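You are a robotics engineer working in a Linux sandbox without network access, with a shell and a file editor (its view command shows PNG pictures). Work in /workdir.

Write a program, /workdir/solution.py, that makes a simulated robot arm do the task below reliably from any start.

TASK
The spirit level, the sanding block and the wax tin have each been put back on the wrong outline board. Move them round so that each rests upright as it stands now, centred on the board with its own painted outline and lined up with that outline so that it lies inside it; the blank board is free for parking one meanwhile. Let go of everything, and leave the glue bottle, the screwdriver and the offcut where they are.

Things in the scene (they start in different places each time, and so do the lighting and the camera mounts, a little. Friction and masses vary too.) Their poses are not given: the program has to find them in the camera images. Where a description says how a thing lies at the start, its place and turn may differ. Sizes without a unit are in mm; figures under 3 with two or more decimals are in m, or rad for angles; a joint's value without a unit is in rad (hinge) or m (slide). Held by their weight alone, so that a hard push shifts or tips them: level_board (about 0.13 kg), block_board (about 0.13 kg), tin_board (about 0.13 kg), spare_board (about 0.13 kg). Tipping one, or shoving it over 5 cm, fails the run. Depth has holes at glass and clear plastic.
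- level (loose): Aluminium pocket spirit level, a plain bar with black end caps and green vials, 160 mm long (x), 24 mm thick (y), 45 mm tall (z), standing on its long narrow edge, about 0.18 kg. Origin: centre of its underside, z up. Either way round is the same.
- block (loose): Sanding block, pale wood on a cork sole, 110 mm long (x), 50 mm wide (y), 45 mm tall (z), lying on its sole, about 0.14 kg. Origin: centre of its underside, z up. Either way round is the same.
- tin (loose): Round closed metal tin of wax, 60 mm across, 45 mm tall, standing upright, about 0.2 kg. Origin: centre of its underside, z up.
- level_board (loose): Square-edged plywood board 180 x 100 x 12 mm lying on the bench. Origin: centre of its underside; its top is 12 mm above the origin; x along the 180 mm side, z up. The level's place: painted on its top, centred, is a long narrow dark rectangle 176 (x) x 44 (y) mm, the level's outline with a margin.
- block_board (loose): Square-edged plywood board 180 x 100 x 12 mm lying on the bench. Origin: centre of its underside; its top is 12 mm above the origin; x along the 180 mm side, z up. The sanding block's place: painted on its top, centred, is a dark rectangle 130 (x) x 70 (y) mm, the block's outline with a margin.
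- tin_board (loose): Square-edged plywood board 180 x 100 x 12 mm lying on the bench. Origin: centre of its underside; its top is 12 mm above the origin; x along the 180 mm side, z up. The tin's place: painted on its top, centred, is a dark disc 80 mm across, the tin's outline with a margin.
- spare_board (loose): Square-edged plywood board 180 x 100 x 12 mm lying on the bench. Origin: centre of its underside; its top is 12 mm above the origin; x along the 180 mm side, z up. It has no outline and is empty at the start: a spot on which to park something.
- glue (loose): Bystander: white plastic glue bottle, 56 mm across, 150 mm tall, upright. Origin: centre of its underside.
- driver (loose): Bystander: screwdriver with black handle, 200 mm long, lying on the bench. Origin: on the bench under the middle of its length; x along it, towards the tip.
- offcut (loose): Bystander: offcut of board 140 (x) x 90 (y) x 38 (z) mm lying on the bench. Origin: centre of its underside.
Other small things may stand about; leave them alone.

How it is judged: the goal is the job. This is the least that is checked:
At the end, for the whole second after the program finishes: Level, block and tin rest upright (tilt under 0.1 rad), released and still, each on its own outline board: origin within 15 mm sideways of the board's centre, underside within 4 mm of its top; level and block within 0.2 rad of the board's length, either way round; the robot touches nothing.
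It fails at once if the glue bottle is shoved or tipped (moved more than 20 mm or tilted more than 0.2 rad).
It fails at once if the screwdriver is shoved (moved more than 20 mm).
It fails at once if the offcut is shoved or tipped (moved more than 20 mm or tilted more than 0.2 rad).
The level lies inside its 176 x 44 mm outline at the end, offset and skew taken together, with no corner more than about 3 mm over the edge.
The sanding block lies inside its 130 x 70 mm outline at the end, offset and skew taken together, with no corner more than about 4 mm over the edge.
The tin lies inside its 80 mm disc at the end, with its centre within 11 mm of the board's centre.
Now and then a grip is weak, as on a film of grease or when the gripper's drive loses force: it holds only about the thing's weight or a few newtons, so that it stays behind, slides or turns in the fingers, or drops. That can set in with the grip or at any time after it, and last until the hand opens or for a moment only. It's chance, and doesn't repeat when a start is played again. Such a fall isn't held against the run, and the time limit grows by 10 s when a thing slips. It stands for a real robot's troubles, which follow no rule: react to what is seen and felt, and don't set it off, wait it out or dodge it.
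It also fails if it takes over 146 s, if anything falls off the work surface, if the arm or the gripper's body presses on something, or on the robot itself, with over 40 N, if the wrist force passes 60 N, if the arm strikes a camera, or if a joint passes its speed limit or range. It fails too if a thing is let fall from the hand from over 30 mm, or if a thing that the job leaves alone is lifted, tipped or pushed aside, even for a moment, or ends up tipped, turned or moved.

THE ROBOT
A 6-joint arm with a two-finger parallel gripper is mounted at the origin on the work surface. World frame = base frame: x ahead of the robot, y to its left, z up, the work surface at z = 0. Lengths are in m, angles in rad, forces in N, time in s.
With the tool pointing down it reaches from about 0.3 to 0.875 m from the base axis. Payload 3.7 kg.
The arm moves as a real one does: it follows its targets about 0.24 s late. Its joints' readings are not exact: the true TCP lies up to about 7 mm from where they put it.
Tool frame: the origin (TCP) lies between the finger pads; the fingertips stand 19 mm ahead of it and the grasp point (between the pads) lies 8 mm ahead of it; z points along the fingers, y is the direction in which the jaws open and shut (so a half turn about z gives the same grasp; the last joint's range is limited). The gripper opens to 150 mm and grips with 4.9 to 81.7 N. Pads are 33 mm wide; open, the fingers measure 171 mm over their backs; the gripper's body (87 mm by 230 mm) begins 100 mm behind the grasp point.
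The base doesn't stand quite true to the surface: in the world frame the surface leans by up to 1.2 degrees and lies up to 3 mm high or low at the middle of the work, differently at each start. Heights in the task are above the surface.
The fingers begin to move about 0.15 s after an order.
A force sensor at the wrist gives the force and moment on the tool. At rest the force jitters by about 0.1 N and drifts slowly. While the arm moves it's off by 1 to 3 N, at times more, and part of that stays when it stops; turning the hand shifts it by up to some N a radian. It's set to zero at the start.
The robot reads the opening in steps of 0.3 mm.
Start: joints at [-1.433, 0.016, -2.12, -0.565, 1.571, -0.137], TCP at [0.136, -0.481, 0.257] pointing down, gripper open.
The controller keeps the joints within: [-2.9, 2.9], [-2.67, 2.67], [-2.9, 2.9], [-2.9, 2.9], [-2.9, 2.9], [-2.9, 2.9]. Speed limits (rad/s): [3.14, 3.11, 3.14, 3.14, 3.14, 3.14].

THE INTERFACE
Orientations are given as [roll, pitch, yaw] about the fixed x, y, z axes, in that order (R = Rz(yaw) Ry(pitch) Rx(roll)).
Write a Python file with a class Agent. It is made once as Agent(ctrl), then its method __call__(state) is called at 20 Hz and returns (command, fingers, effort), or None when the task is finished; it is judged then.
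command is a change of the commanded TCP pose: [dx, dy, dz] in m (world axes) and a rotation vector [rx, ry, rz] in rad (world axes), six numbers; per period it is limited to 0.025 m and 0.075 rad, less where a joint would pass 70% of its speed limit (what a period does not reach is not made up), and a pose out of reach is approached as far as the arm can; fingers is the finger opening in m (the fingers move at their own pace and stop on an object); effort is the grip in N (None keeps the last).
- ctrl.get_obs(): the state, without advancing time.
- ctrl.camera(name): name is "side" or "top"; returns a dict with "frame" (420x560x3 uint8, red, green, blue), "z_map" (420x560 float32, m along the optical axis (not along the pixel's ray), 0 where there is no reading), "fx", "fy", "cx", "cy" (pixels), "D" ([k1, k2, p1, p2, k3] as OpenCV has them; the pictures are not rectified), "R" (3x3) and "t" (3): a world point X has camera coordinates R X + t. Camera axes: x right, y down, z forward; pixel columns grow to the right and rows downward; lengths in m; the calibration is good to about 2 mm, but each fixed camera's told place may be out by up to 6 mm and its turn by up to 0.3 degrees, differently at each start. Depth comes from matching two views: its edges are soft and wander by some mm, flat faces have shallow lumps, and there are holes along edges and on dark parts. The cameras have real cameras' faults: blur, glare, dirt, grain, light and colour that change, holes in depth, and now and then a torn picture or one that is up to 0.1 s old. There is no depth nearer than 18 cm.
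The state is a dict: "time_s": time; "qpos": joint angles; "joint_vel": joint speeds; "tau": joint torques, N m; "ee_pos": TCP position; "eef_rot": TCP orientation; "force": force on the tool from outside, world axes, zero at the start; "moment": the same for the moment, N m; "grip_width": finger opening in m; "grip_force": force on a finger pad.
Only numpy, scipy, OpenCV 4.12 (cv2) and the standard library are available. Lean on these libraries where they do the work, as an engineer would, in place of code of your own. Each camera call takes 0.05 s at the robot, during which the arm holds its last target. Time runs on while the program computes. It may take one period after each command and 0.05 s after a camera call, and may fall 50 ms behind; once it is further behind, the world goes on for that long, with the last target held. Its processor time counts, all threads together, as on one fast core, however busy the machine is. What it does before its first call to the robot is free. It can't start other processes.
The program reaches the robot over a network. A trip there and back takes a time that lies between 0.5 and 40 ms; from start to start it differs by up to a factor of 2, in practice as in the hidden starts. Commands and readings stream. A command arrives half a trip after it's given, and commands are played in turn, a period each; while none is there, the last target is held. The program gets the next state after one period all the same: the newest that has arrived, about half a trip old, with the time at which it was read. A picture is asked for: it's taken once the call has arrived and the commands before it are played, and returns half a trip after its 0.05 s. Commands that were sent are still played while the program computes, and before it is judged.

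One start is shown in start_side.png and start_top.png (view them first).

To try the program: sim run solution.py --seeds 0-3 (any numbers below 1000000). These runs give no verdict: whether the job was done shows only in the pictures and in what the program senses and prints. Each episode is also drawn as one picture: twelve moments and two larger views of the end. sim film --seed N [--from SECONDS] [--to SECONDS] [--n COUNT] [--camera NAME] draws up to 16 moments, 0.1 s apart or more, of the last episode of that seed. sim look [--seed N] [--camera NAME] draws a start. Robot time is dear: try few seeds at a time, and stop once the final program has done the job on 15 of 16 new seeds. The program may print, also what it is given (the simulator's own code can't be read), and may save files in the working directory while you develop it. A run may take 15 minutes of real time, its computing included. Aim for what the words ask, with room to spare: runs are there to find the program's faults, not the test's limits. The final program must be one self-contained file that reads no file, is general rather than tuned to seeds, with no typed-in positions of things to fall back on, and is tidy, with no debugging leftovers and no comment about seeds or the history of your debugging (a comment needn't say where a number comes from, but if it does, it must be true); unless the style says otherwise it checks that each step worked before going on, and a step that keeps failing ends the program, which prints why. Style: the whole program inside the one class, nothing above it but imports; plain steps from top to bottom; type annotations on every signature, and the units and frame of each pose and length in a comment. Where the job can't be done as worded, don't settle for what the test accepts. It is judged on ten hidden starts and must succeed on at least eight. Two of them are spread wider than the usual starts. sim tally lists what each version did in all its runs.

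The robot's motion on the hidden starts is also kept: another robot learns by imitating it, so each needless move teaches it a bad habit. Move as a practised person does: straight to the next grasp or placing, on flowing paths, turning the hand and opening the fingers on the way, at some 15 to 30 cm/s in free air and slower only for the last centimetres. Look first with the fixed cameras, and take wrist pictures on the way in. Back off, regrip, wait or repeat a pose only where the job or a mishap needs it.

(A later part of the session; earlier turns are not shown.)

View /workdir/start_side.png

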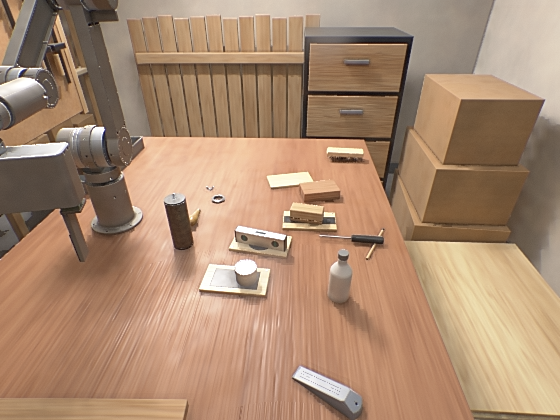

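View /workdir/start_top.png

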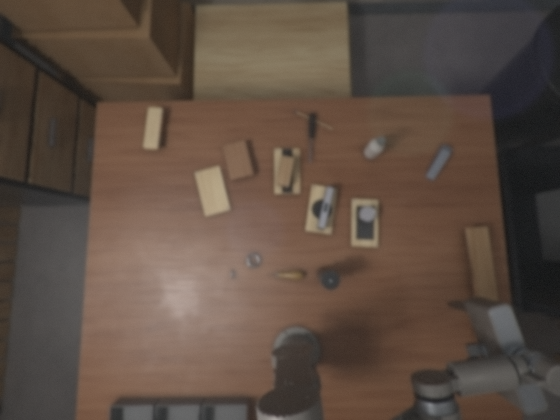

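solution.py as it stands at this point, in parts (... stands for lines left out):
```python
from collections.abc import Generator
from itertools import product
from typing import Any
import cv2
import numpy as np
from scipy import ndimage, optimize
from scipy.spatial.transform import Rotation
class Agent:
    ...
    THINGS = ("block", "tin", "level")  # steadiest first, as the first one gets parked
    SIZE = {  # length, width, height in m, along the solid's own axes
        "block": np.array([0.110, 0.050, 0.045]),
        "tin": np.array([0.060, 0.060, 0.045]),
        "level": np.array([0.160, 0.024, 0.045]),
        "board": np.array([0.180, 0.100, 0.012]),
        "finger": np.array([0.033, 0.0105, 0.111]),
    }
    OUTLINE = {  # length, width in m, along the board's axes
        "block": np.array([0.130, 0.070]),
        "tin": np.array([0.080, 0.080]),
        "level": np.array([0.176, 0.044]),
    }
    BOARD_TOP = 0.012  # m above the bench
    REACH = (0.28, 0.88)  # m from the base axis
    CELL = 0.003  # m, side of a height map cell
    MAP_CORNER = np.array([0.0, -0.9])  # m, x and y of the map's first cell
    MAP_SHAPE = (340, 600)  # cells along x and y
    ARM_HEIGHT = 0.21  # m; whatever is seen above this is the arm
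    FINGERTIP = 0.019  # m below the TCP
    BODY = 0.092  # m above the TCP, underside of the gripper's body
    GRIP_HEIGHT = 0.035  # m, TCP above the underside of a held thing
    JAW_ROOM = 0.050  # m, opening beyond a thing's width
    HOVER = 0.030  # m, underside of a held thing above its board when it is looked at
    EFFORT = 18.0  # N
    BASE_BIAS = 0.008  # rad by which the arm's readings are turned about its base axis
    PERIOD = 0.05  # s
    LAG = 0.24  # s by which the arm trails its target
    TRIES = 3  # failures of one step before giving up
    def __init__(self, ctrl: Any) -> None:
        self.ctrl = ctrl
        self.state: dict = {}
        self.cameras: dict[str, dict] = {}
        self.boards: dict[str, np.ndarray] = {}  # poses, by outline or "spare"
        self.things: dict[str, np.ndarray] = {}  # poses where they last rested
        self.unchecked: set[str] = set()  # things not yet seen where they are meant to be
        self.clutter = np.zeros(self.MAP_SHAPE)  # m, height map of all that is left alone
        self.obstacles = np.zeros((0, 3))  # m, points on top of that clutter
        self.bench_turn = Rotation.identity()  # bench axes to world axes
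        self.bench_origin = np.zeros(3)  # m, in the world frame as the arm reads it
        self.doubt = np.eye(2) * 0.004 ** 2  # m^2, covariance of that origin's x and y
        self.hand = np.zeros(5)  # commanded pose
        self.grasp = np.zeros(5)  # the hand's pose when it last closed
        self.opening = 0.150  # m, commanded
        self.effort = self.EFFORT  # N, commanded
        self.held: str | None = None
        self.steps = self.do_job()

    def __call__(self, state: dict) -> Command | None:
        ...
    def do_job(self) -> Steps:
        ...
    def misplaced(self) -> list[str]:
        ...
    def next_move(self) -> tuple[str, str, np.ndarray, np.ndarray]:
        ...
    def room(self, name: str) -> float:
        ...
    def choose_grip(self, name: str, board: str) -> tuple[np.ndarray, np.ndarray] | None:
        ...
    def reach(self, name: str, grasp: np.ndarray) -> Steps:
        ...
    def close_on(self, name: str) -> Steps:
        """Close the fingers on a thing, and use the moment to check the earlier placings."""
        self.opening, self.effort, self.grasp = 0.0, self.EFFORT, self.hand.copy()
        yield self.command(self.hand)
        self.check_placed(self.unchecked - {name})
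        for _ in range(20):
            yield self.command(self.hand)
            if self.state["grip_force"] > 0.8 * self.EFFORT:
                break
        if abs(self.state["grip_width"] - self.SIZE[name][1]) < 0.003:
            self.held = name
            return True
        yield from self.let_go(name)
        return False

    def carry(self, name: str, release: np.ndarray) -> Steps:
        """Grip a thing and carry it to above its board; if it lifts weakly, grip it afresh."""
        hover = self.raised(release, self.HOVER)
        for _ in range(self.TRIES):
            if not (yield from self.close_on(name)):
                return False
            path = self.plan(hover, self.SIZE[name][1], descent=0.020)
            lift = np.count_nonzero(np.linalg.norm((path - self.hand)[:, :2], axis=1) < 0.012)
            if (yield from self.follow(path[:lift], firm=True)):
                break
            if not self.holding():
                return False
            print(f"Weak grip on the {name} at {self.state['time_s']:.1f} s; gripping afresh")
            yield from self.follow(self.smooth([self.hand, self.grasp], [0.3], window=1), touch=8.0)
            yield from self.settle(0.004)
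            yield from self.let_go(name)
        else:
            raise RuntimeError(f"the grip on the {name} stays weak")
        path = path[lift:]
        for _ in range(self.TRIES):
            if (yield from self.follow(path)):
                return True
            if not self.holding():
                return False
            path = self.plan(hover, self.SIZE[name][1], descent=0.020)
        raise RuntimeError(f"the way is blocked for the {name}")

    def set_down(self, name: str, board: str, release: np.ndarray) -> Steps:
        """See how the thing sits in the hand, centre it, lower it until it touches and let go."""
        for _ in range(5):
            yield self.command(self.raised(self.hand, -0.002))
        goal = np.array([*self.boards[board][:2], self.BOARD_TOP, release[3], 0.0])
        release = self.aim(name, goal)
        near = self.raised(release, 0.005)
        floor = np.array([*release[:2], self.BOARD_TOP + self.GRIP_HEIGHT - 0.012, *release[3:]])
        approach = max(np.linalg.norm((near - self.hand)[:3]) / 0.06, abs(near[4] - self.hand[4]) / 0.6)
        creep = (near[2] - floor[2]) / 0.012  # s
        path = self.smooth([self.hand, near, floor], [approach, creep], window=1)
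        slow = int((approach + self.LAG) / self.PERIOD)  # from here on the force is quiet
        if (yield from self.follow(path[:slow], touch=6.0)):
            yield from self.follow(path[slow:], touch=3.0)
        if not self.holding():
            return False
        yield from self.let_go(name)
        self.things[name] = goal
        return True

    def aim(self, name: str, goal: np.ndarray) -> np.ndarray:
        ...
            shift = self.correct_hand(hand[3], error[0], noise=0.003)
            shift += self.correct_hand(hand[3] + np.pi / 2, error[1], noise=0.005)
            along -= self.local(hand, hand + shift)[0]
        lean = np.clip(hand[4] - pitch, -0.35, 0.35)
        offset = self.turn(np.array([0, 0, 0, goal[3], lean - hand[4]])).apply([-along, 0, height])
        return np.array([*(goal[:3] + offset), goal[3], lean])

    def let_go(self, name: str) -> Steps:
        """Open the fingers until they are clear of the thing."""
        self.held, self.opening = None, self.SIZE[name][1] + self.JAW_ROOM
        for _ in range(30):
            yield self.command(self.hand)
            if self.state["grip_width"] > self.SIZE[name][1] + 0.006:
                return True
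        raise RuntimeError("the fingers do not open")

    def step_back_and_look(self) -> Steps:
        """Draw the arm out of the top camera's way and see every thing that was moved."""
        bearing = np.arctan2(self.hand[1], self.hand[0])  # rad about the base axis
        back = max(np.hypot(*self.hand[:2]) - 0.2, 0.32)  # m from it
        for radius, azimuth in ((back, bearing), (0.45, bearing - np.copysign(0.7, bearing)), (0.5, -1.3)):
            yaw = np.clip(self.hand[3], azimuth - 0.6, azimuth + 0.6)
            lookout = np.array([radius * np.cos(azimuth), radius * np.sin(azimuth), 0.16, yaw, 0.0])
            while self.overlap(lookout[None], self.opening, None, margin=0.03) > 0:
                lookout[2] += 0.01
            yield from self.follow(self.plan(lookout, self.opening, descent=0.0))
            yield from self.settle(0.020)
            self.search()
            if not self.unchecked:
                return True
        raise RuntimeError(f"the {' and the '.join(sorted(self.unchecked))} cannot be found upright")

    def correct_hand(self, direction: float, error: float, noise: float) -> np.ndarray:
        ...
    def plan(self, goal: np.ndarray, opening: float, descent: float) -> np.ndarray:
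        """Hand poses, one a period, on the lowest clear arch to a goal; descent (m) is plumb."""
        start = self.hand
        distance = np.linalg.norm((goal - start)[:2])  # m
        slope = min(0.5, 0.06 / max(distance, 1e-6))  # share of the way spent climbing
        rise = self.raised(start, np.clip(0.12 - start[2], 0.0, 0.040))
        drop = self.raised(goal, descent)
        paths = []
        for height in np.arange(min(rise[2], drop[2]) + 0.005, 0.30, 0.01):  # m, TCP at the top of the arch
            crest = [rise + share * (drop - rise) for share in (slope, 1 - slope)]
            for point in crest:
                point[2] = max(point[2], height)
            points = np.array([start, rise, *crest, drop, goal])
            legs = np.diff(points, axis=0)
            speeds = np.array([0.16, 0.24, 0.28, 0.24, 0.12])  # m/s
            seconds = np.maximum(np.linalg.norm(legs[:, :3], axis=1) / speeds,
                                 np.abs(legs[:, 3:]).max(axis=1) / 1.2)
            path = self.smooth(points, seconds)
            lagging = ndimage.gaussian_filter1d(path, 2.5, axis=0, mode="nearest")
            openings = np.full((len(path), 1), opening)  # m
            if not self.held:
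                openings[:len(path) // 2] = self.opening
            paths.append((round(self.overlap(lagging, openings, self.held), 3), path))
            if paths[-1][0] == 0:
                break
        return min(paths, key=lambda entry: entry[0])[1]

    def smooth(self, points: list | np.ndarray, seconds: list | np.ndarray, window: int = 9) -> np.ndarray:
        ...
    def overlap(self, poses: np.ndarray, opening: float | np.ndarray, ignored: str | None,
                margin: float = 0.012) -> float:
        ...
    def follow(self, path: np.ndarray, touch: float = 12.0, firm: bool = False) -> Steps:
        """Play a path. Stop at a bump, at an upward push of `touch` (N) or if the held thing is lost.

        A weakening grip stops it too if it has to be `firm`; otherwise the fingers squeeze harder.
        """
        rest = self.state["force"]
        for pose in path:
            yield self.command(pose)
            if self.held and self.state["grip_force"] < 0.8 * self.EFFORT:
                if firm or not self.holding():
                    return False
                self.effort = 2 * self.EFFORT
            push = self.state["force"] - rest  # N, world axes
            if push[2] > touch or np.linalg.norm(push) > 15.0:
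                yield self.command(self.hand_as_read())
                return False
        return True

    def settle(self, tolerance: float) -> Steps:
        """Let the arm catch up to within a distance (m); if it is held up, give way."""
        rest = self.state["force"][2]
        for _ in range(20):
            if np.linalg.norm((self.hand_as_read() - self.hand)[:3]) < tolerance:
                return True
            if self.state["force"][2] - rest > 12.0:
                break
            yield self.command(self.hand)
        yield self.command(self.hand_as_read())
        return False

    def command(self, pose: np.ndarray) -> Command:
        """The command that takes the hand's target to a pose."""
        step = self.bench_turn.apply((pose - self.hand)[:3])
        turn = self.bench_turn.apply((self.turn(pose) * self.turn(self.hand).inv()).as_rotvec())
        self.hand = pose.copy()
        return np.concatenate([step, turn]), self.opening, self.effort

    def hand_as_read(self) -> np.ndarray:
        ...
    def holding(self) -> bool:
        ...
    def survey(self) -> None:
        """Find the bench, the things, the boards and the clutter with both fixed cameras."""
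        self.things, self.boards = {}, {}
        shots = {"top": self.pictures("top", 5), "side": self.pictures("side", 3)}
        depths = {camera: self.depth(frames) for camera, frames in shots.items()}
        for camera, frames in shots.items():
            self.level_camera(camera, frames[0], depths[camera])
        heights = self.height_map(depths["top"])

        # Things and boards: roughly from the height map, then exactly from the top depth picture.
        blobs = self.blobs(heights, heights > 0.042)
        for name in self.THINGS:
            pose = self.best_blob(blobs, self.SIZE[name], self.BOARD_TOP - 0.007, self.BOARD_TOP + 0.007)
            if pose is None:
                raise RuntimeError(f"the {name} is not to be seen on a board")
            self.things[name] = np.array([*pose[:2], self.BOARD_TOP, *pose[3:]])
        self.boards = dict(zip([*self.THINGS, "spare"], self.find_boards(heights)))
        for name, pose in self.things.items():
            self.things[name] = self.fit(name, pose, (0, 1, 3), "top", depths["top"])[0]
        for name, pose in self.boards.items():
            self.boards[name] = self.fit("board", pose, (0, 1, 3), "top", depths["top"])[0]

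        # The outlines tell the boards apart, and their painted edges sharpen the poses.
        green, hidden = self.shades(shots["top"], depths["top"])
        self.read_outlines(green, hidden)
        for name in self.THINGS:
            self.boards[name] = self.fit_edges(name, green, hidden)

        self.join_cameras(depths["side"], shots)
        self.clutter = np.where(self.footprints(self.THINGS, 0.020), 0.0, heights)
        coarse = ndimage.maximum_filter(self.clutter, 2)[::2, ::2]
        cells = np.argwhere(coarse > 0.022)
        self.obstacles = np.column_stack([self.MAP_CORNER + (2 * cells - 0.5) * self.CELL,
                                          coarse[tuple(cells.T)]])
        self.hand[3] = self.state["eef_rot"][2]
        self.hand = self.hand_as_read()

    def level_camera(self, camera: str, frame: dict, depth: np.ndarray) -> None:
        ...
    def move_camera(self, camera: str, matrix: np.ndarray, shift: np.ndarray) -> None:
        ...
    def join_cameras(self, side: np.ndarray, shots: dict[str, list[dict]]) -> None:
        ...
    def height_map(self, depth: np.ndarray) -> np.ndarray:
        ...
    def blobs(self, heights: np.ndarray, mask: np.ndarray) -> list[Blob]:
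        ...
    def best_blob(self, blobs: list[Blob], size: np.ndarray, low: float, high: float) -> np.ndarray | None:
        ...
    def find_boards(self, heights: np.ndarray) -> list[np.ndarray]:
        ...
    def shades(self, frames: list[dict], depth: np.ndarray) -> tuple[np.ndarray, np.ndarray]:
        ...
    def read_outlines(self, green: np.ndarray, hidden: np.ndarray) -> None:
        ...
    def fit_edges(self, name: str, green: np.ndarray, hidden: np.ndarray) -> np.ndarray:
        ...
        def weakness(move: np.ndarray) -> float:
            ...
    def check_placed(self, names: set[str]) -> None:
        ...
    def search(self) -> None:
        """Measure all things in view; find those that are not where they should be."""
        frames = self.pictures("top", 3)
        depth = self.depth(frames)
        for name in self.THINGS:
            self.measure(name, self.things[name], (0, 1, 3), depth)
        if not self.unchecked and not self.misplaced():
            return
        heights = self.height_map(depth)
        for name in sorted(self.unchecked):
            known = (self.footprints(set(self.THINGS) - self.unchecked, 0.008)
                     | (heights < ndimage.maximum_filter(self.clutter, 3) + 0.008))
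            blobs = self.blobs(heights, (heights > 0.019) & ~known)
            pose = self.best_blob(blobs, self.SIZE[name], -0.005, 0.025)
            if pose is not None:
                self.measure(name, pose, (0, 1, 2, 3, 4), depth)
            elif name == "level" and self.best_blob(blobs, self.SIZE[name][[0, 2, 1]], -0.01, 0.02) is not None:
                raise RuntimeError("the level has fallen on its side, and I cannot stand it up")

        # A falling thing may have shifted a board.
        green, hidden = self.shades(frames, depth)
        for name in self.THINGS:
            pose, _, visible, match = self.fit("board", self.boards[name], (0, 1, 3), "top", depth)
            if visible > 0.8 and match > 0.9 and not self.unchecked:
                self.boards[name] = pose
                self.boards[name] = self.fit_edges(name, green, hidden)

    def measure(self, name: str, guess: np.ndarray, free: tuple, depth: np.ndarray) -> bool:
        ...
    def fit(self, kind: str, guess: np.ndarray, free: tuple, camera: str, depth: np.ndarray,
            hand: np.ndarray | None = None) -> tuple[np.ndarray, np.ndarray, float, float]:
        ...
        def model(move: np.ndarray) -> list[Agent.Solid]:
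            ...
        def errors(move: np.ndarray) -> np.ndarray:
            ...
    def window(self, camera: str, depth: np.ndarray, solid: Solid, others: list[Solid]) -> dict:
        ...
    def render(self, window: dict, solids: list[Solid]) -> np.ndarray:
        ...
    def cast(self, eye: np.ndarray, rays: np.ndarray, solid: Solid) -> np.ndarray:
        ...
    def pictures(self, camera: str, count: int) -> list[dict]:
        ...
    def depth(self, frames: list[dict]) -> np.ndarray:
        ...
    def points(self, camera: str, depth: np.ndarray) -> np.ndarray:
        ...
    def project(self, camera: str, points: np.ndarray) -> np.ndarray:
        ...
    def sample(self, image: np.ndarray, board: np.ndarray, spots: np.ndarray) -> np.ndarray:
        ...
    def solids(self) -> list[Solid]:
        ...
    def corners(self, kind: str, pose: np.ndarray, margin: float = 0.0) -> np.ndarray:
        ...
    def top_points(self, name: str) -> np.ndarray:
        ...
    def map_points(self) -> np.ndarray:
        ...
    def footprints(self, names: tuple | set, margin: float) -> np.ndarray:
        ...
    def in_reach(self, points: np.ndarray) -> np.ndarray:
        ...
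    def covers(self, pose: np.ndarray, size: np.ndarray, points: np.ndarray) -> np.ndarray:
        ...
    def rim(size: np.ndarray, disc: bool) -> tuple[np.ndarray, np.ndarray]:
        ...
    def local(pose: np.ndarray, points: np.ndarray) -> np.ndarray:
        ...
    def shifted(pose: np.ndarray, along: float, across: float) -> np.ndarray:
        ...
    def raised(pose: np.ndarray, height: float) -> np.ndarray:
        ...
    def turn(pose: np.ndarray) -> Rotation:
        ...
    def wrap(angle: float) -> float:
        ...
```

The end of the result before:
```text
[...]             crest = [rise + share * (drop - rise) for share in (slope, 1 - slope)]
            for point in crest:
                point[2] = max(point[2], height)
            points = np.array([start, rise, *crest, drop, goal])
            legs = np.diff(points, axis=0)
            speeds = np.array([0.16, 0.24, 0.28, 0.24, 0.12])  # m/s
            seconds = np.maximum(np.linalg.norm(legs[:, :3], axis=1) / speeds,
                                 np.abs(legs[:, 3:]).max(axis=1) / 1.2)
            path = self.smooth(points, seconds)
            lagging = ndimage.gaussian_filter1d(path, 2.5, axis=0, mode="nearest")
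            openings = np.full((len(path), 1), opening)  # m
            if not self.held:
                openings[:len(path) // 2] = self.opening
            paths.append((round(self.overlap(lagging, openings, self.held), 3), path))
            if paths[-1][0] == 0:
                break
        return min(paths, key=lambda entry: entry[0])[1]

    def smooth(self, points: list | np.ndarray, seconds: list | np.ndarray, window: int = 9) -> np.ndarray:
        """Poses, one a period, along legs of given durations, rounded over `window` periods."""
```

```bash
cd /workdir; python3 - <<'E'
s=open('solution.py').read()
def sub(a,b,new):
    global s
    i=s.index(a);j=s.index(b,i);s=s[:i]+new+s[j:]
def rep(a,b):
    global s
    assert s.count(a)==1,(a,s.count(a));s=s.replace(a,b)
rep("""            yield from self.follow(self.smooth([self.hand, self.grasp], [0.3], window=1), touch=8.0)
            yield from self.settle(0.004)
            yield from self.let_go(name)
""","""            yield from self.touch_down(self.grasp, floor=self.grasp[2])
            yield from self.settle(0.002)
            yield from self.let_go(name)
            yield from self.follow(self.smooth([self.hand, self.grasp], [0.1], window=1))
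""")
sub("        release = self.aim(name, goal)","        if not self.holding():\n            return False\n        yield from self.let_go","""        yield from self.touch_down(self.aim(name, goal), floor=self.BOARD_TOP + self.GRIP_HEIGHT - 0.010)
""")
rep("""    def let_go(""",'''    def touch_down(self, pose: np.ndarray, floor: float) -> Steps:
        """Lower to just above a hand pose, then creep until contact or a TCP height `floor` (m)."""
        near = np.array([*pose[:2], min(pose[2] + 0.005, self.hand[2]), *pose[3:]])
        lowest = self.raised(near, min(floor - near[2], 0.0))
        approach = max(np.linalg.norm((near - self.hand)[:3]) / 0.06,
                       abs(near[4] - self.hand[4]) / 0.6)  # s
        creep = (near[2] - lowest[2]) / 0.012  # s
        path = self.smooth([self.hand, near, lowest], [approach, creep], window=1)
        slow = int((approach + self.LAG) / self.PERIOD)  # from here on the force is quiet
        free = ((yield from self.follow(path[:slow], touch=6.0))
                and (yield from self.follow(path[slow:], touch=3.0)))
        return not free

    def let_go(''')
sub("        rest = self.state[\"force\"]\n        for pose in path","            push =",'''        rest, weak = self.state["force"], 0  # N, world axes; periods in a row with a weak grip
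        for pose in path:
            yield self.command(pose)
            weak = weak + 1 if self.held and self.state["grip_force"] < 0.8 * self.EFFORT else 0
            if (self.held and not self.holding()) or (firm and weak > 1):
                return False
''')
rep("""        \"\"\"Play a path. Stop at a bump, at an upward push of `touch` (N) or if the held thing is lost.

        A weakening grip stops it too if it has to be `firm`; otherwise the fingers squeeze harder.
""","""        \"\"\"Play a path; stop at a bump, an upward push of `touch` (N) or the loss of what is held.

        If the grip has to be `firm`, stop too when it turns weak.
""")
rep("        self.effort = self.EFFORT  # N, commanded\n","")
rep("self.opening, self.effort, self.grasp = 0.0, self.EFFORT, self.hand.copy()","self.opening, self.grasp = 0.0, self.hand.copy()")
rep("self.opening, self.effort\n","self.opening, self.EFFORT\n")
rep("- 0.2, 0.32)","- 0.2, 0.33)")
rep("""        cells = np.argwhere(coarse > 0.022)
""","""        coarse[coarse > 0.135] += 0.010  # m of headroom for thin tips that depth misses
        cells = np.argwhere(coarse > 0.022)
""")
rep("""        for height in np.arange(min(rise[2], drop[2]) + 0.005, 0.30, 0.01):  # m, TCP at the top of the arch
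""","""        for height in np.arange(min(rise[2], drop[2]) + 0.005, 0.30, 0.01):  # m, of the crest
""")
rep("""            pose = self.best_blob(blobs, self.SIZE[name], -0.005, 0.025)
            if pose is not None:
                self.measure(name, pose, (0, 1, 2, 3, 4), depth)
            elif name == "level" and self.best_blob(blobs, self.SIZE[name][[0, 2, 1]], -0.01, 0.02) is not None:
""","""            upright = self.best_blob(blobs, self.SIZE[name], -0.005, 0.025)
            toppled = self.best_blob(blobs, self.SIZE[name][[0, 2, 1]], -0.010, 0.020)
            if upright is not None:
                self.measure(name, upright, (0, 1, 2, 3, 4), depth)
            elif name == "level" and toppled is not None:
""")
rep("""        if not self.unchecked and not self.misplaced():
            return
""","")
rep("""        # A falling thing may have shifted a board.
""","""        if self.unchecked or not self.misplaced():
            return

        # A falling thing may have shifted a board.
""")
rep("match > 0.9 and not self.unchecked:","match > 0.9:")
s=s.replace("""stand it up")

        if self.unchecked""","""stand it up")
        if self.unchecked""")
open('solution.py','w').write(s)
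E
awk 'length>108{print FILENAME": "FNR": "length}' solution.py; sed -n '335,$p' solution.py | head -330; sim run dev.py --seeds 21-22 | grep -v "vis "
```

```text
        """Poses, one a period, along legs of given durations, rounded over `window` periods."""
        knots = np.append(0.0, np.cumsum(np.asarray(seconds) + 1e-6))
        times = self.PERIOD * np.arange(1 - window // 2, knots[-1] / self.PERIOD + window // 2 + 1)
        path = np.column_stack([np.interp(times, knots, axis) for axis in np.transpose(points)])
        weights = np.hanning(window + 2)[1:-1]
        return ndimage.convolve1d(path, weights / weights.sum(), axis=0, mode="nearest")

    def overlap(self, poses: np.ndarray, opening: float | np.ndarray, ignored: str | None,
                margin: float = 0.012) -> float:
        """How deep (m) obstacles cut into the margin (m) round the hand and what it holds."""
        points = np.vstack([self.obstacles]
                           + [self.top_points(name) for name in self.THINGS if name != ignored])
        near = ((points[:, :2] > poses[:, :2].min(axis=0) - 0.17)
                & (points[:, :2] < poses[:, :2].max(axis=0) + 0.17))
        points = points[near.all(axis=1)]
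        along, across = np.moveaxis(self.local(poses[:, None], points), -1, 0)
        # Each part: centre x, centre |y|, half length, half width, underside; m from the TCP.
        leaning = 0.1 * np.sin(poses[:, 4:])
        parts = [(leaning, 0.0, 0.030, 0.115, self.BODY),  # body
                 (leaning - 0.045, 0.0, 0.018, 0.020, self.BODY),  # bracket on its side
                 (0.0, opening / 2 + 0.005, 0.017, 0.006, -self.FINGERTIP)]  # fingers
        if self.held:
            length, width, _ = self.SIZE[self.held]
            parts.append((0.0, 0.0, length / 2 + 0.01, width / 2, -self.GRIP_HEIGHT - 0.008))
        worst = 0.0
        for x, y, half_length, half_width, underside in parts:
            gap = np.maximum.reduce([np.abs(along - x) - half_length,
                                     np.abs(np.abs(across) - y) - half_width,
                                     poses[:, 2:3] + underside - points[:, 2]])
            worst = max(worst, margin - gap.min(initial=margin))
        return worst

    def follow(self, path: np.ndarray, touch: float = 12.0, firm: bool = False) -> Steps:
        """Play a path; stop at a bump, an upward push of `touch` (N) or the loss of what is held.

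        If the grip has to be `firm`, stop too when it turns weak.
        """
        rest, weak = self.state["force"], 0  # N, world axes; periods in a row with a weak grip
        for pose in path:
            yield self.command(pose)
            weak = weak + 1 if self.held and self.state["grip_force"] < 0.8 * self.EFFORT else 0
            if (self.held and not self.holding()) or (firm and weak > 1):
                return False
            push = self.state["force"] - rest  # N, world axes
            if push[2] > touch or np.linalg.norm(push) > 15.0:
                yield self.command(self.hand_as_read())
                return False
        return True

    def settle(self, tolerance: float) -> Steps:
        """Let the arm catch up to within a distance (m); if it is held up, give way."""
        rest = self.state["force"][2]
        for _ in range(20):
            if np.linalg.norm((self.hand_as_read() - self.hand)[:3]) < tolerance:
                return True
            if self.state["force"][2] - rest > 12.0:
                break
            yield self.command(self.hand)
        yield self.command(self.hand_as_read())
        return False

    def command(self, pose: np.ndarray) -> Command:
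        """The command that takes the hand's target to a pose."""
        step = self.bench_turn.apply((pose - self.hand)[:3])
        turn = self.bench_turn.apply((self.turn(pose) * self.turn(self.hand).inv()).as_rotvec())
        self.hand = pose.copy()
        return np.concatenate([step, turn]), self.opening, self.EFFORT

    def hand_as_read(self) -> np.ndarray:
        """The hand's pose, with its place from the joint readings and its angles as commanded."""
        place = self.bench_turn.inv().apply(self.state["ee_pos"] - self.bench_origin)
        return np.append(place, self.hand[3:])

    def holding(self) -> bool:
        """Whether the thing is still between the fingers."""
        return self.state["grip_width"] > self.SIZE[self.held][1] - 0.006

    # ---- Seeing the scene ----

    def survey(self) -> None:
        """Find the bench, the things, the boards and the clutter with both fixed cameras."""
        self.things, self.boards = {}, {}
        shots = {"top": self.pictures("top", 5), "side": self.pictures("side", 3)}
        depths = {camera: self.depth(frames) for camera, frames in shots.items()}
        for camera, frames in shots.items():
            self.level_camera(camera, frames[0], depths[camera])
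        heights = self.height_map(depths["top"])

        # Things and boards: roughly from the height map, then exactly from the top depth picture.
        blobs = self.blobs(heights, heights > 0.042)
        for name in self.THINGS:
            pose = self.best_blob(blobs, self.SIZE[name], self.BOARD_TOP - 0.007, self.BOARD_TOP + 0.007)
            if pose is None:
                raise RuntimeError(f"the {name} is not to be seen on a board")
            self.things[name] = np.array([*pose[:2], self.BOARD_TOP, *pose[3:]])
        self.boards = dict(zip([*self.THINGS, "spare"], self.find_boards(heights)))
        for name, pose in self.things.items():
            self.things[name] = self.fit(name, pose, (0, 1, 3), "top", depths["top"])[0]
        for name, pose in self.boards.items():
            self.boards[name] = self.fit("board", pose, (0, 1, 3), "top", depths["top"])[0]

        # The outlines tell the boards apart, and their painted edges sharpen the poses.
        green, hidden = self.shades(shots["top"], depths["top"])
        self.read_outlines(green, hidden)
        for name in self.THINGS:
            self.boards[name] = self.fit_edges(name, green, hidden)

        self.join_cameras(depths["side"], shots)
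        self.clutter = np.where(self.footprints(self.THINGS, 0.020), 0.0, heights)
        coarse = ndimage.maximum_filter(self.clutter, 2)[::2, ::2]
        coarse[coarse > 0.135] += 0.010  # m of headroom for thin tips that depth misses
        cells = np.argwhere(coarse > 0.022)
        self.obstacles = np.column_stack([self.MAP_CORNER + (2 * cells - 0.5) * self.CELL,
                                          coarse[tuple(cells.T)]])
        self.hand[3] = self.state["eef_rot"][2]
        self.hand = self.hand_as_read()

    def level_camera(self, camera: str, frame: dict, depth: np.ndarray) -> None:
        """Set up a camera's rays, and place it by the plane of the bench that it sees."""
        lens = np.array([[frame["fx"], 0, frame["cx"]], [0, frame["fy"], frame["cy"]], [0, 0, 1]])
        pixels = np.dstack(np.meshgrid(np.arange(depth.shape[1]), np.arange(depth.shape[0])))
        rays = cv2.undistortPoints(pixels.reshape(-1, 1, 2).astype(np.float32), lens, frame["D"])
        self.cameras[camera] = {
            "lens": lens, "distortion": frame["D"],
            "rays": np.dstack([rays.reshape(pixels.shape), np.ones_like(depth)]),  # camera axes
            "axes": frame["R"].T, "eye": -frame["R"].T @ frame["t"]}  # world frame until levelled
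        points = self.points(camera, depth)[::3, ::3].reshape(-1, 3)
        points = points[self.in_reach(points) & (points[:, 0] > 0.2) & (np.abs(points[:, 2]) < 0.04)]
        terms = np.column_stack([points[:, :2], np.ones(len(points))])
        flat = np.ones(len(points), bool)
        for tolerance in (0.015, 0.008, 0.005, 0.004, 0.004):  # m
            plane = np.linalg.lstsq(terms[flat], points[flat, 2], rcond=None)[0]
            flat = np.abs(points[:, 2] - terms @ plane) < tolerance
        lean = Rotation.align_vectors([0, 0, 1], [-plane[0], -plane[1], 1])[0].as_matrix()
        self.move_camera(camera, lean, lean @ [0, 0, -plane[2]])

    def move_camera(self, camera: str, matrix: np.ndarray, shift: np.ndarray) -> None:
        """Apply a linear map and then a shift (m) to all that a camera sees."""
        view = self.cameras[camera]
        view["axes"], view["eye"] = matrix @ view["axes"], matrix @ view["eye"] + shift

    def join_cameras(self, side: np.ndarray, shots: dict[str, list[dict]]) -> None:
        """Line the side camera up with the top one, and tie the bench frame to the world."""
        solids = self.solids()
        known = np.array([pose[:2] for _, pose in solids])  # m
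        for _ in range(2):
            seen = np.array([self.fit(kind, pose, (0, 1), "side", side)[0][:2] for kind, pose in solids])
            match = cv2.estimateAffinePartial2D(seen, known, ransacReprojThreshold=0.006)[0]
            if match is None:
                raise RuntimeError("the two cameras do not agree")
            matrix = np.diag([1.0, 1.0, np.hypot(*match[0, :2])])
            matrix[:2, :2] = match[:, :2]
            self.move_camera("side", matrix, np.append(match[:, 2], 0.0))

        # Each camera's calibration is out in its own way, so their mean is the better guess.
        middle = np.append(known.mean(axis=0), 0.0)  # m
        turns, places = [], []
        for camera, view in self.cameras.items():
            frame = shots[camera][0]
            to_world = frame["R"].T @ np.linalg.inv(view["axes"])
            turns.append(to_world)
            places.append(to_world @ (middle - view["eye"]) - frame["R"].T @ frame["t"])
        bias = Rotation.from_euler("z", self.BASE_BIAS)
        place = bias.apply(np.mean(places, axis=0))  # m, world frame as the arm reads it
        place[2] = np.clip(place[2], -0.003, 0.003)
        self.bench_turn = bias * Rotation.from_matrix(turns).mean()
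        self.bench_origin = place - self.bench_turn.apply(middle)

    def height_map(self, depth: np.ndarray) -> np.ndarray:
        """Heights (m) on the map's grid from a top depth picture, leaving out the arm."""
        points = self.points("top", depth)
        arm = ndimage.binary_dilation(points[..., 2] > self.ARM_HEIGHT, iterations=3)
        points = points[~arm & (points[..., 2] > -0.02)]
        cells = np.rint((points[:, :2] - self.MAP_CORNER) / self.CELL).astype(int)
        inside = ((cells >= 0) & (cells < self.MAP_SHAPE)).all(axis=1)
        heights = np.full(self.MAP_SHAPE, -1.0)
        np.maximum.at(heights, tuple(cells[inside].T), points[inside, 2])
        gap, nearest = ndimage.distance_transform_edt(heights == -1.0, return_indices=True)
        return np.where(gap < 5, heights[tuple(nearest)], 0.0).astype(np.float32)

    def blobs(self, heights: np.ndarray, mask: np.ndarray) -> list[Blob]:
        """The top face of each masked patch of the height map that is within reach."""
        labels, _ = ndimage.label(ndimage.binary_opening(mask))
        found = []
        for cells in ndimage.value_indices(labels, ignore_value=0).values():
            top = np.percentile(heights[cells], 70)  # m
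            upper = np.transpose(cells)[heights[cells] > top - 0.015].astype(np.float32)
            centre, sides, degrees = cv2.minAreaRect(upper)
            yaw = self.wrap(np.radians(degrees) + (np.pi / 2 if sides[0] < sides[1] else 0.0))
            pose = np.array([*(self.MAP_CORNER + np.array(centre) * self.CELL), top, yaw, 0.0])
            if self.in_reach(pose):
                found.append((pose, np.sort(sides)[::-1] * self.CELL))
        return found

    def best_blob(self, blobs: list[Blob], size: np.ndarray, low: float, high: float) -> np.ndarray | None:
        """The pose of the patch most like a box of a size (m), its underside from low to high (m)."""
        boxes = [(np.linalg.norm(sides - size[:2]), self.raised(top, -size[2])) for top, sides in blobs]
        boxes = [(misfit, pose) for misfit, pose in boxes if misfit < 0.03 and low < pose[2] < high]
        return min(boxes, key=lambda box: box[0])[1] if boxes else None

    def find_boards(self, heights: np.ndarray) -> list[np.ndarray]:
        """Rough poses of the board under each thing and, last, of the empty board."""
        coarse = cv2.blur(heights, (2, 2))[::2, ::2]
        covered = self.footprints(self.THINGS, 0.010)[::2, ::2]
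        board_like = np.where(covered, 1, np.clip(2 - np.abs(coarse - self.BOARD_TOP) / 0.004, -1, 1))
        bench_like = np.where(coarse > 0.02, 0, np.clip(1 - coarse / 0.006, -1, 1))
        offsets = np.moveaxis(np.mgrid[-21:22, -21:22], 0, -1) * 2 * self.CELL  # m
        yaws = np.radians(np.arange(-90, 90, 7.5))
        scores = []
        for yaw in yaws:
            pose = np.array([0, 0, 0, yaw, 0])
            face = self.covers(pose, self.SIZE["board"], offsets)
            rim = self.covers(pose, self.SIZE["board"] + 0.03, offsets) & ~face
            scores.append(cv2.filter2D(np.float32(board_like), -1, face / face.sum())
                          + cv2.filter2D(np.float32(bench_like), -1, rim / rim.sum()))
        best, places = np.max(scores, axis=0), self.map_points()[::2, ::2]
        free = self.in_reach(places)
        boards = []
        for name in [*self.THINGS, None]:
            allowed = free
            if name:
                allowed = free & (np.linalg.norm(places - self.things[name][:2], axis=-1) < 0.08)
            cell = np.unravel_index(np.argmax(np.where(allowed, best, -2)), best.shape)
            if best[cell] < 0.9:
                raise RuntimeError("not all four boards are to be seen")
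            boards.append(np.array([*places[cell], 0, yaws[np.argmax([s[cell] for s in scores])], 0]))
            free = free & ~self.covers(boards[-1], self.SIZE["board"] + 0.08, places)
        return boards

    def shades(self, frames: list[dict], depth: np.ndarray) -> tuple[np.ndarray, np.ndarray]:
        """The top pictures' green channel, and the pixels where something may hide a board."""
        green = np.median([frame["frame"][..., 1] for frame in frames], axis=0)
        return green, ndimage.binary_dilation(self.points("top", depth)[..., 2] > 0.024, iterations=2)

    def read_outlines(self, green: np.ndarray, hidden: np.ndarray) -> None:
        """Rename the occupied boards, so far named for what stands on them, for their outlines."""
        spots = np.mgrid[-0.084:0.085:0.003, -0.045:0.046:0.003].reshape(2, -1).T  # m, board frame
        poses = [self.boards[name] for name in self.THINGS]
        likeness = np.zeros((3, 3))
        for row, pose in enumerate(poses):
            shown = self.sample(hidden, pose, spots) == 0
            shade = self.sample(green, pose, spots[shown])
            for column, name in enumerate(self.THINGS):
                paint = (np.linalg.norm(spots, axis=1) < self.OUTLINE[name][0] / 2 if name == "tin"
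                         else self.covers(np.zeros(5), self.OUTLINE[name], spots))[shown]
                likeness[row, column] = -np.corrcoef(shade, paint)[0, 1] if paint.any() else 0.0
        np.fill_diagonal(likeness, -1.0)  # every thing starts on a wrong board
        for row, column in zip(*optimize.linear_sum_assignment(likeness, maximize=True)):
            self.boards[self.THINGS[column]] = poses[row]

    def fit_edges(self, name: str, green: np.ndarray, hidden: np.ndarray) -> np.ndarray:
        """A board's pose that puts its rim and its outline on the top picture's strongest edges."""
        pose, pale, dark = self.boards[name], [], []  # pale, dark: spots in m, board frame
        for size, sign in ((self.SIZE["board"][:2], 1), (self.OUTLINE[name], -1)):
            edge, normals = self.rim(size, disc=sign < 0 and name == "tin")
            usable = self.sample(hidden, pose, edge) == 0
            if name == "level":  # its outline runs almost to the board's ends
                usable &= (normals[:, 0] == 0) | (np.abs(edge[:, 1]) > 0.028)
            pale.extend((edge - 0.003 * sign * normals)[usable])
            dark.extend((edge + 0.003 * sign * normals)[usable])
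        spots, blurred = np.array(pale + dark), cv2.GaussianBlur(green, (0, 0), 0.7)
        steps = np.diag([0.002, 0.002, 0.0, 0.02, 0.0])[[0, 1, 3]]  # m, m, rad

        def weakness(move: np.ndarray) -> float:
            return np.diff(self.sample(blurred, pose + move @ steps, spots).reshape(2, -1), axis=0).mean()

        move = optimize.minimize(weakness, np.zeros(3), method="Nelder-Mead", options={
            "initial_simplex": np.eye(4, 3, -1), "xatol": 0.05, "fatol": 1.0}).x
        return pose + move @ steps

    def check_placed(self, names: set[str]) -> None:
        """Measure things that were put down, unless the arm hides them from the top camera."""
        if not names:
            return
        depth = self.depth(self.pictures("top", 2))
        for name in sorted(names):
            meant = self.things[name]
            if self.measure(name, meant, (0, 1, 3), depth) and len(names) == 1:
                # The jaws centre what they hold, so a miss across them is the hand's own error.
                across = np.clip(self.local(meant, self.things[name])[1], -0.008, 0.008)  # m
                self.correct_hand(meant[3] + np.pi / 2, across, noise=0.002)

    def search(self) -> None:
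        """Measure all things in view; find those that are not where they should be."""
        frames = self.pictures("top", 3)
        depth = self.depth(frames)
        for name in self.THINGS:
            self.measure(name, self.things[name], (0, 1, 3), depth)
        heights = self.height_map(depth)
        for name in sorted(self.unchecked):
            known = (self.footprints(set(self.THINGS) - self.unchecked, 0.008)
                     | (heights < ndimage.maximum_filter(self.clutter, 3) + 0.008))
            blobs = self.blobs(heights, (heights > 0.019) & ~known)
            upright = self.best_blob(blobs, self.SIZE[name], -0.005, 0.025)
            toppled = self.best_blob(blobs, self.SIZE[name][[0, 2, 1]], -0.010, 0.020)
            if upright is not None:
                self.measure(name, upright, (0, 1, 2, 3, 4), depth)
            elif name == "level" and toppled is not None:
                raise RuntimeError("the level has fallen on its side, and I cannot stand it up")
        if self.unchecked or not self.misplaced():
            return

        # A falling thing may have shifted a board.
        green, hidden = self.shades(frames, depth)
        for name in self.THINGS:
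            pose, _, visible, match = self.fit("board", self.boards[name], (0, 1, 3), "top", depth)
            if visible > 0.8 and match > 0.9:
                self.boards[name] = pose
                self.boards[name] = self.fit_edges(name, green, hidden)

    def measure(self, name: str, guess: np.ndarray, free: tuple, depth: np.ndarray) -> bool:
        """Fit a resting thing to a top depth picture; unless it is hidden, note if it is there."""
        pose, _, visible, match = self.fit(name, guess, free, "top", depth)
        if visible < 0.7:
            return False
        if match < 0.85:
            self.unchecked.add(name)
            return False
        self.things[name] = pose
        self.unchecked.discard(name)
        return True

    # ---- Fitting solids to depth pictures ----

    def fit(self, kind: str, guess: np.ndarray, free: tuple, camera: str, depth: np.ndarray,
            hand: np.ndarray | None = None) -> tuple[np.ndarray, np.ndarray, float, float]:
        """Vary the `free` entries of a solid's pose until its rendered depth matches a picture.

        Given the hand's pose, the solid is taken to be held and the fingers are fitted with it.
        Returns the pose, x and y (m) of the point between the fingertips, the share of the solid
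seed 21: ran (35.73 s, 0.64 s of it while the program computed)
  peaks (forces smoothed over 0.04 s; joint_speed as a share of its limit): {'wrist_N': 16.82, 'joint_speed': 0.27}
  printed:
    data/v23
    3.9 reach block True [-27.6   0. ]
    8.7 set block spare True dz -0.1 Fpk 17
    10.6 reach level True [10.1  0. ]
    15.0 set level level True dz 2.1 Fpk 12
    17.4 reach tin True [-16.7   0. ]
    23.0 set tin tin True dz -1.2 Fpk 9
    25.0 reach block True [0.8 0. ]
    30.6 set block block True dz 2.4 Fpk 11
    Done; room inside the outlines: block 7.3 mm, tin 9.3 mm, level 4.9 mm
    T 32.3
    TRUTH block [2.5 0.3] 0.8 deg room 7.2
    TRUTH tin [-0.8  0.4] -0.0 deg room 9.0
    TRUTH level [ 2.7 -0.8] -1.0 deg room 5.1
seed 22: ran (37.13 s, 0.7 s of it while the program computed)
  peaks (forces smoothed over 0.04 s; joint_speed as a share of its limit): {'wrist_N': 12.45, 'joint_speed': 0.36}
  printed:
    data/v22
    4.7 reach block True [6. 0.]
    9.6 set block spare True dz 1.4 Fpk 11
    12.0 reach level True [-25.5   0. ]
    15.7 set level level True dz 0.3 Fpk 12
    17.6 reach tin True [6.1 0. ]
    22.3 set tin tin True dz 1.6 Fpk 10
    24.7 reach block True [21.6  0. ]
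    30.3 set block block True dz -0.3 Fpk 13
    Done; room inside the outlines: block 8.4 mm, tin 8.8 mm, level 5.2 mm
    T 32.0
    TRUTH block [-0.2 -0.6] -1.2 deg room 8.2
    TRUTH tin [ 0.3 -1. ] 0.0 deg room 9.0
    TRUTH level [2.8 0.4] -1.4 deg room 4.9
seed 21 drawn, picture: /workdir/pics/film_39_21.png
seed 22 drawn, picture: /workdir/pics/film_39_22.png
2 run
```

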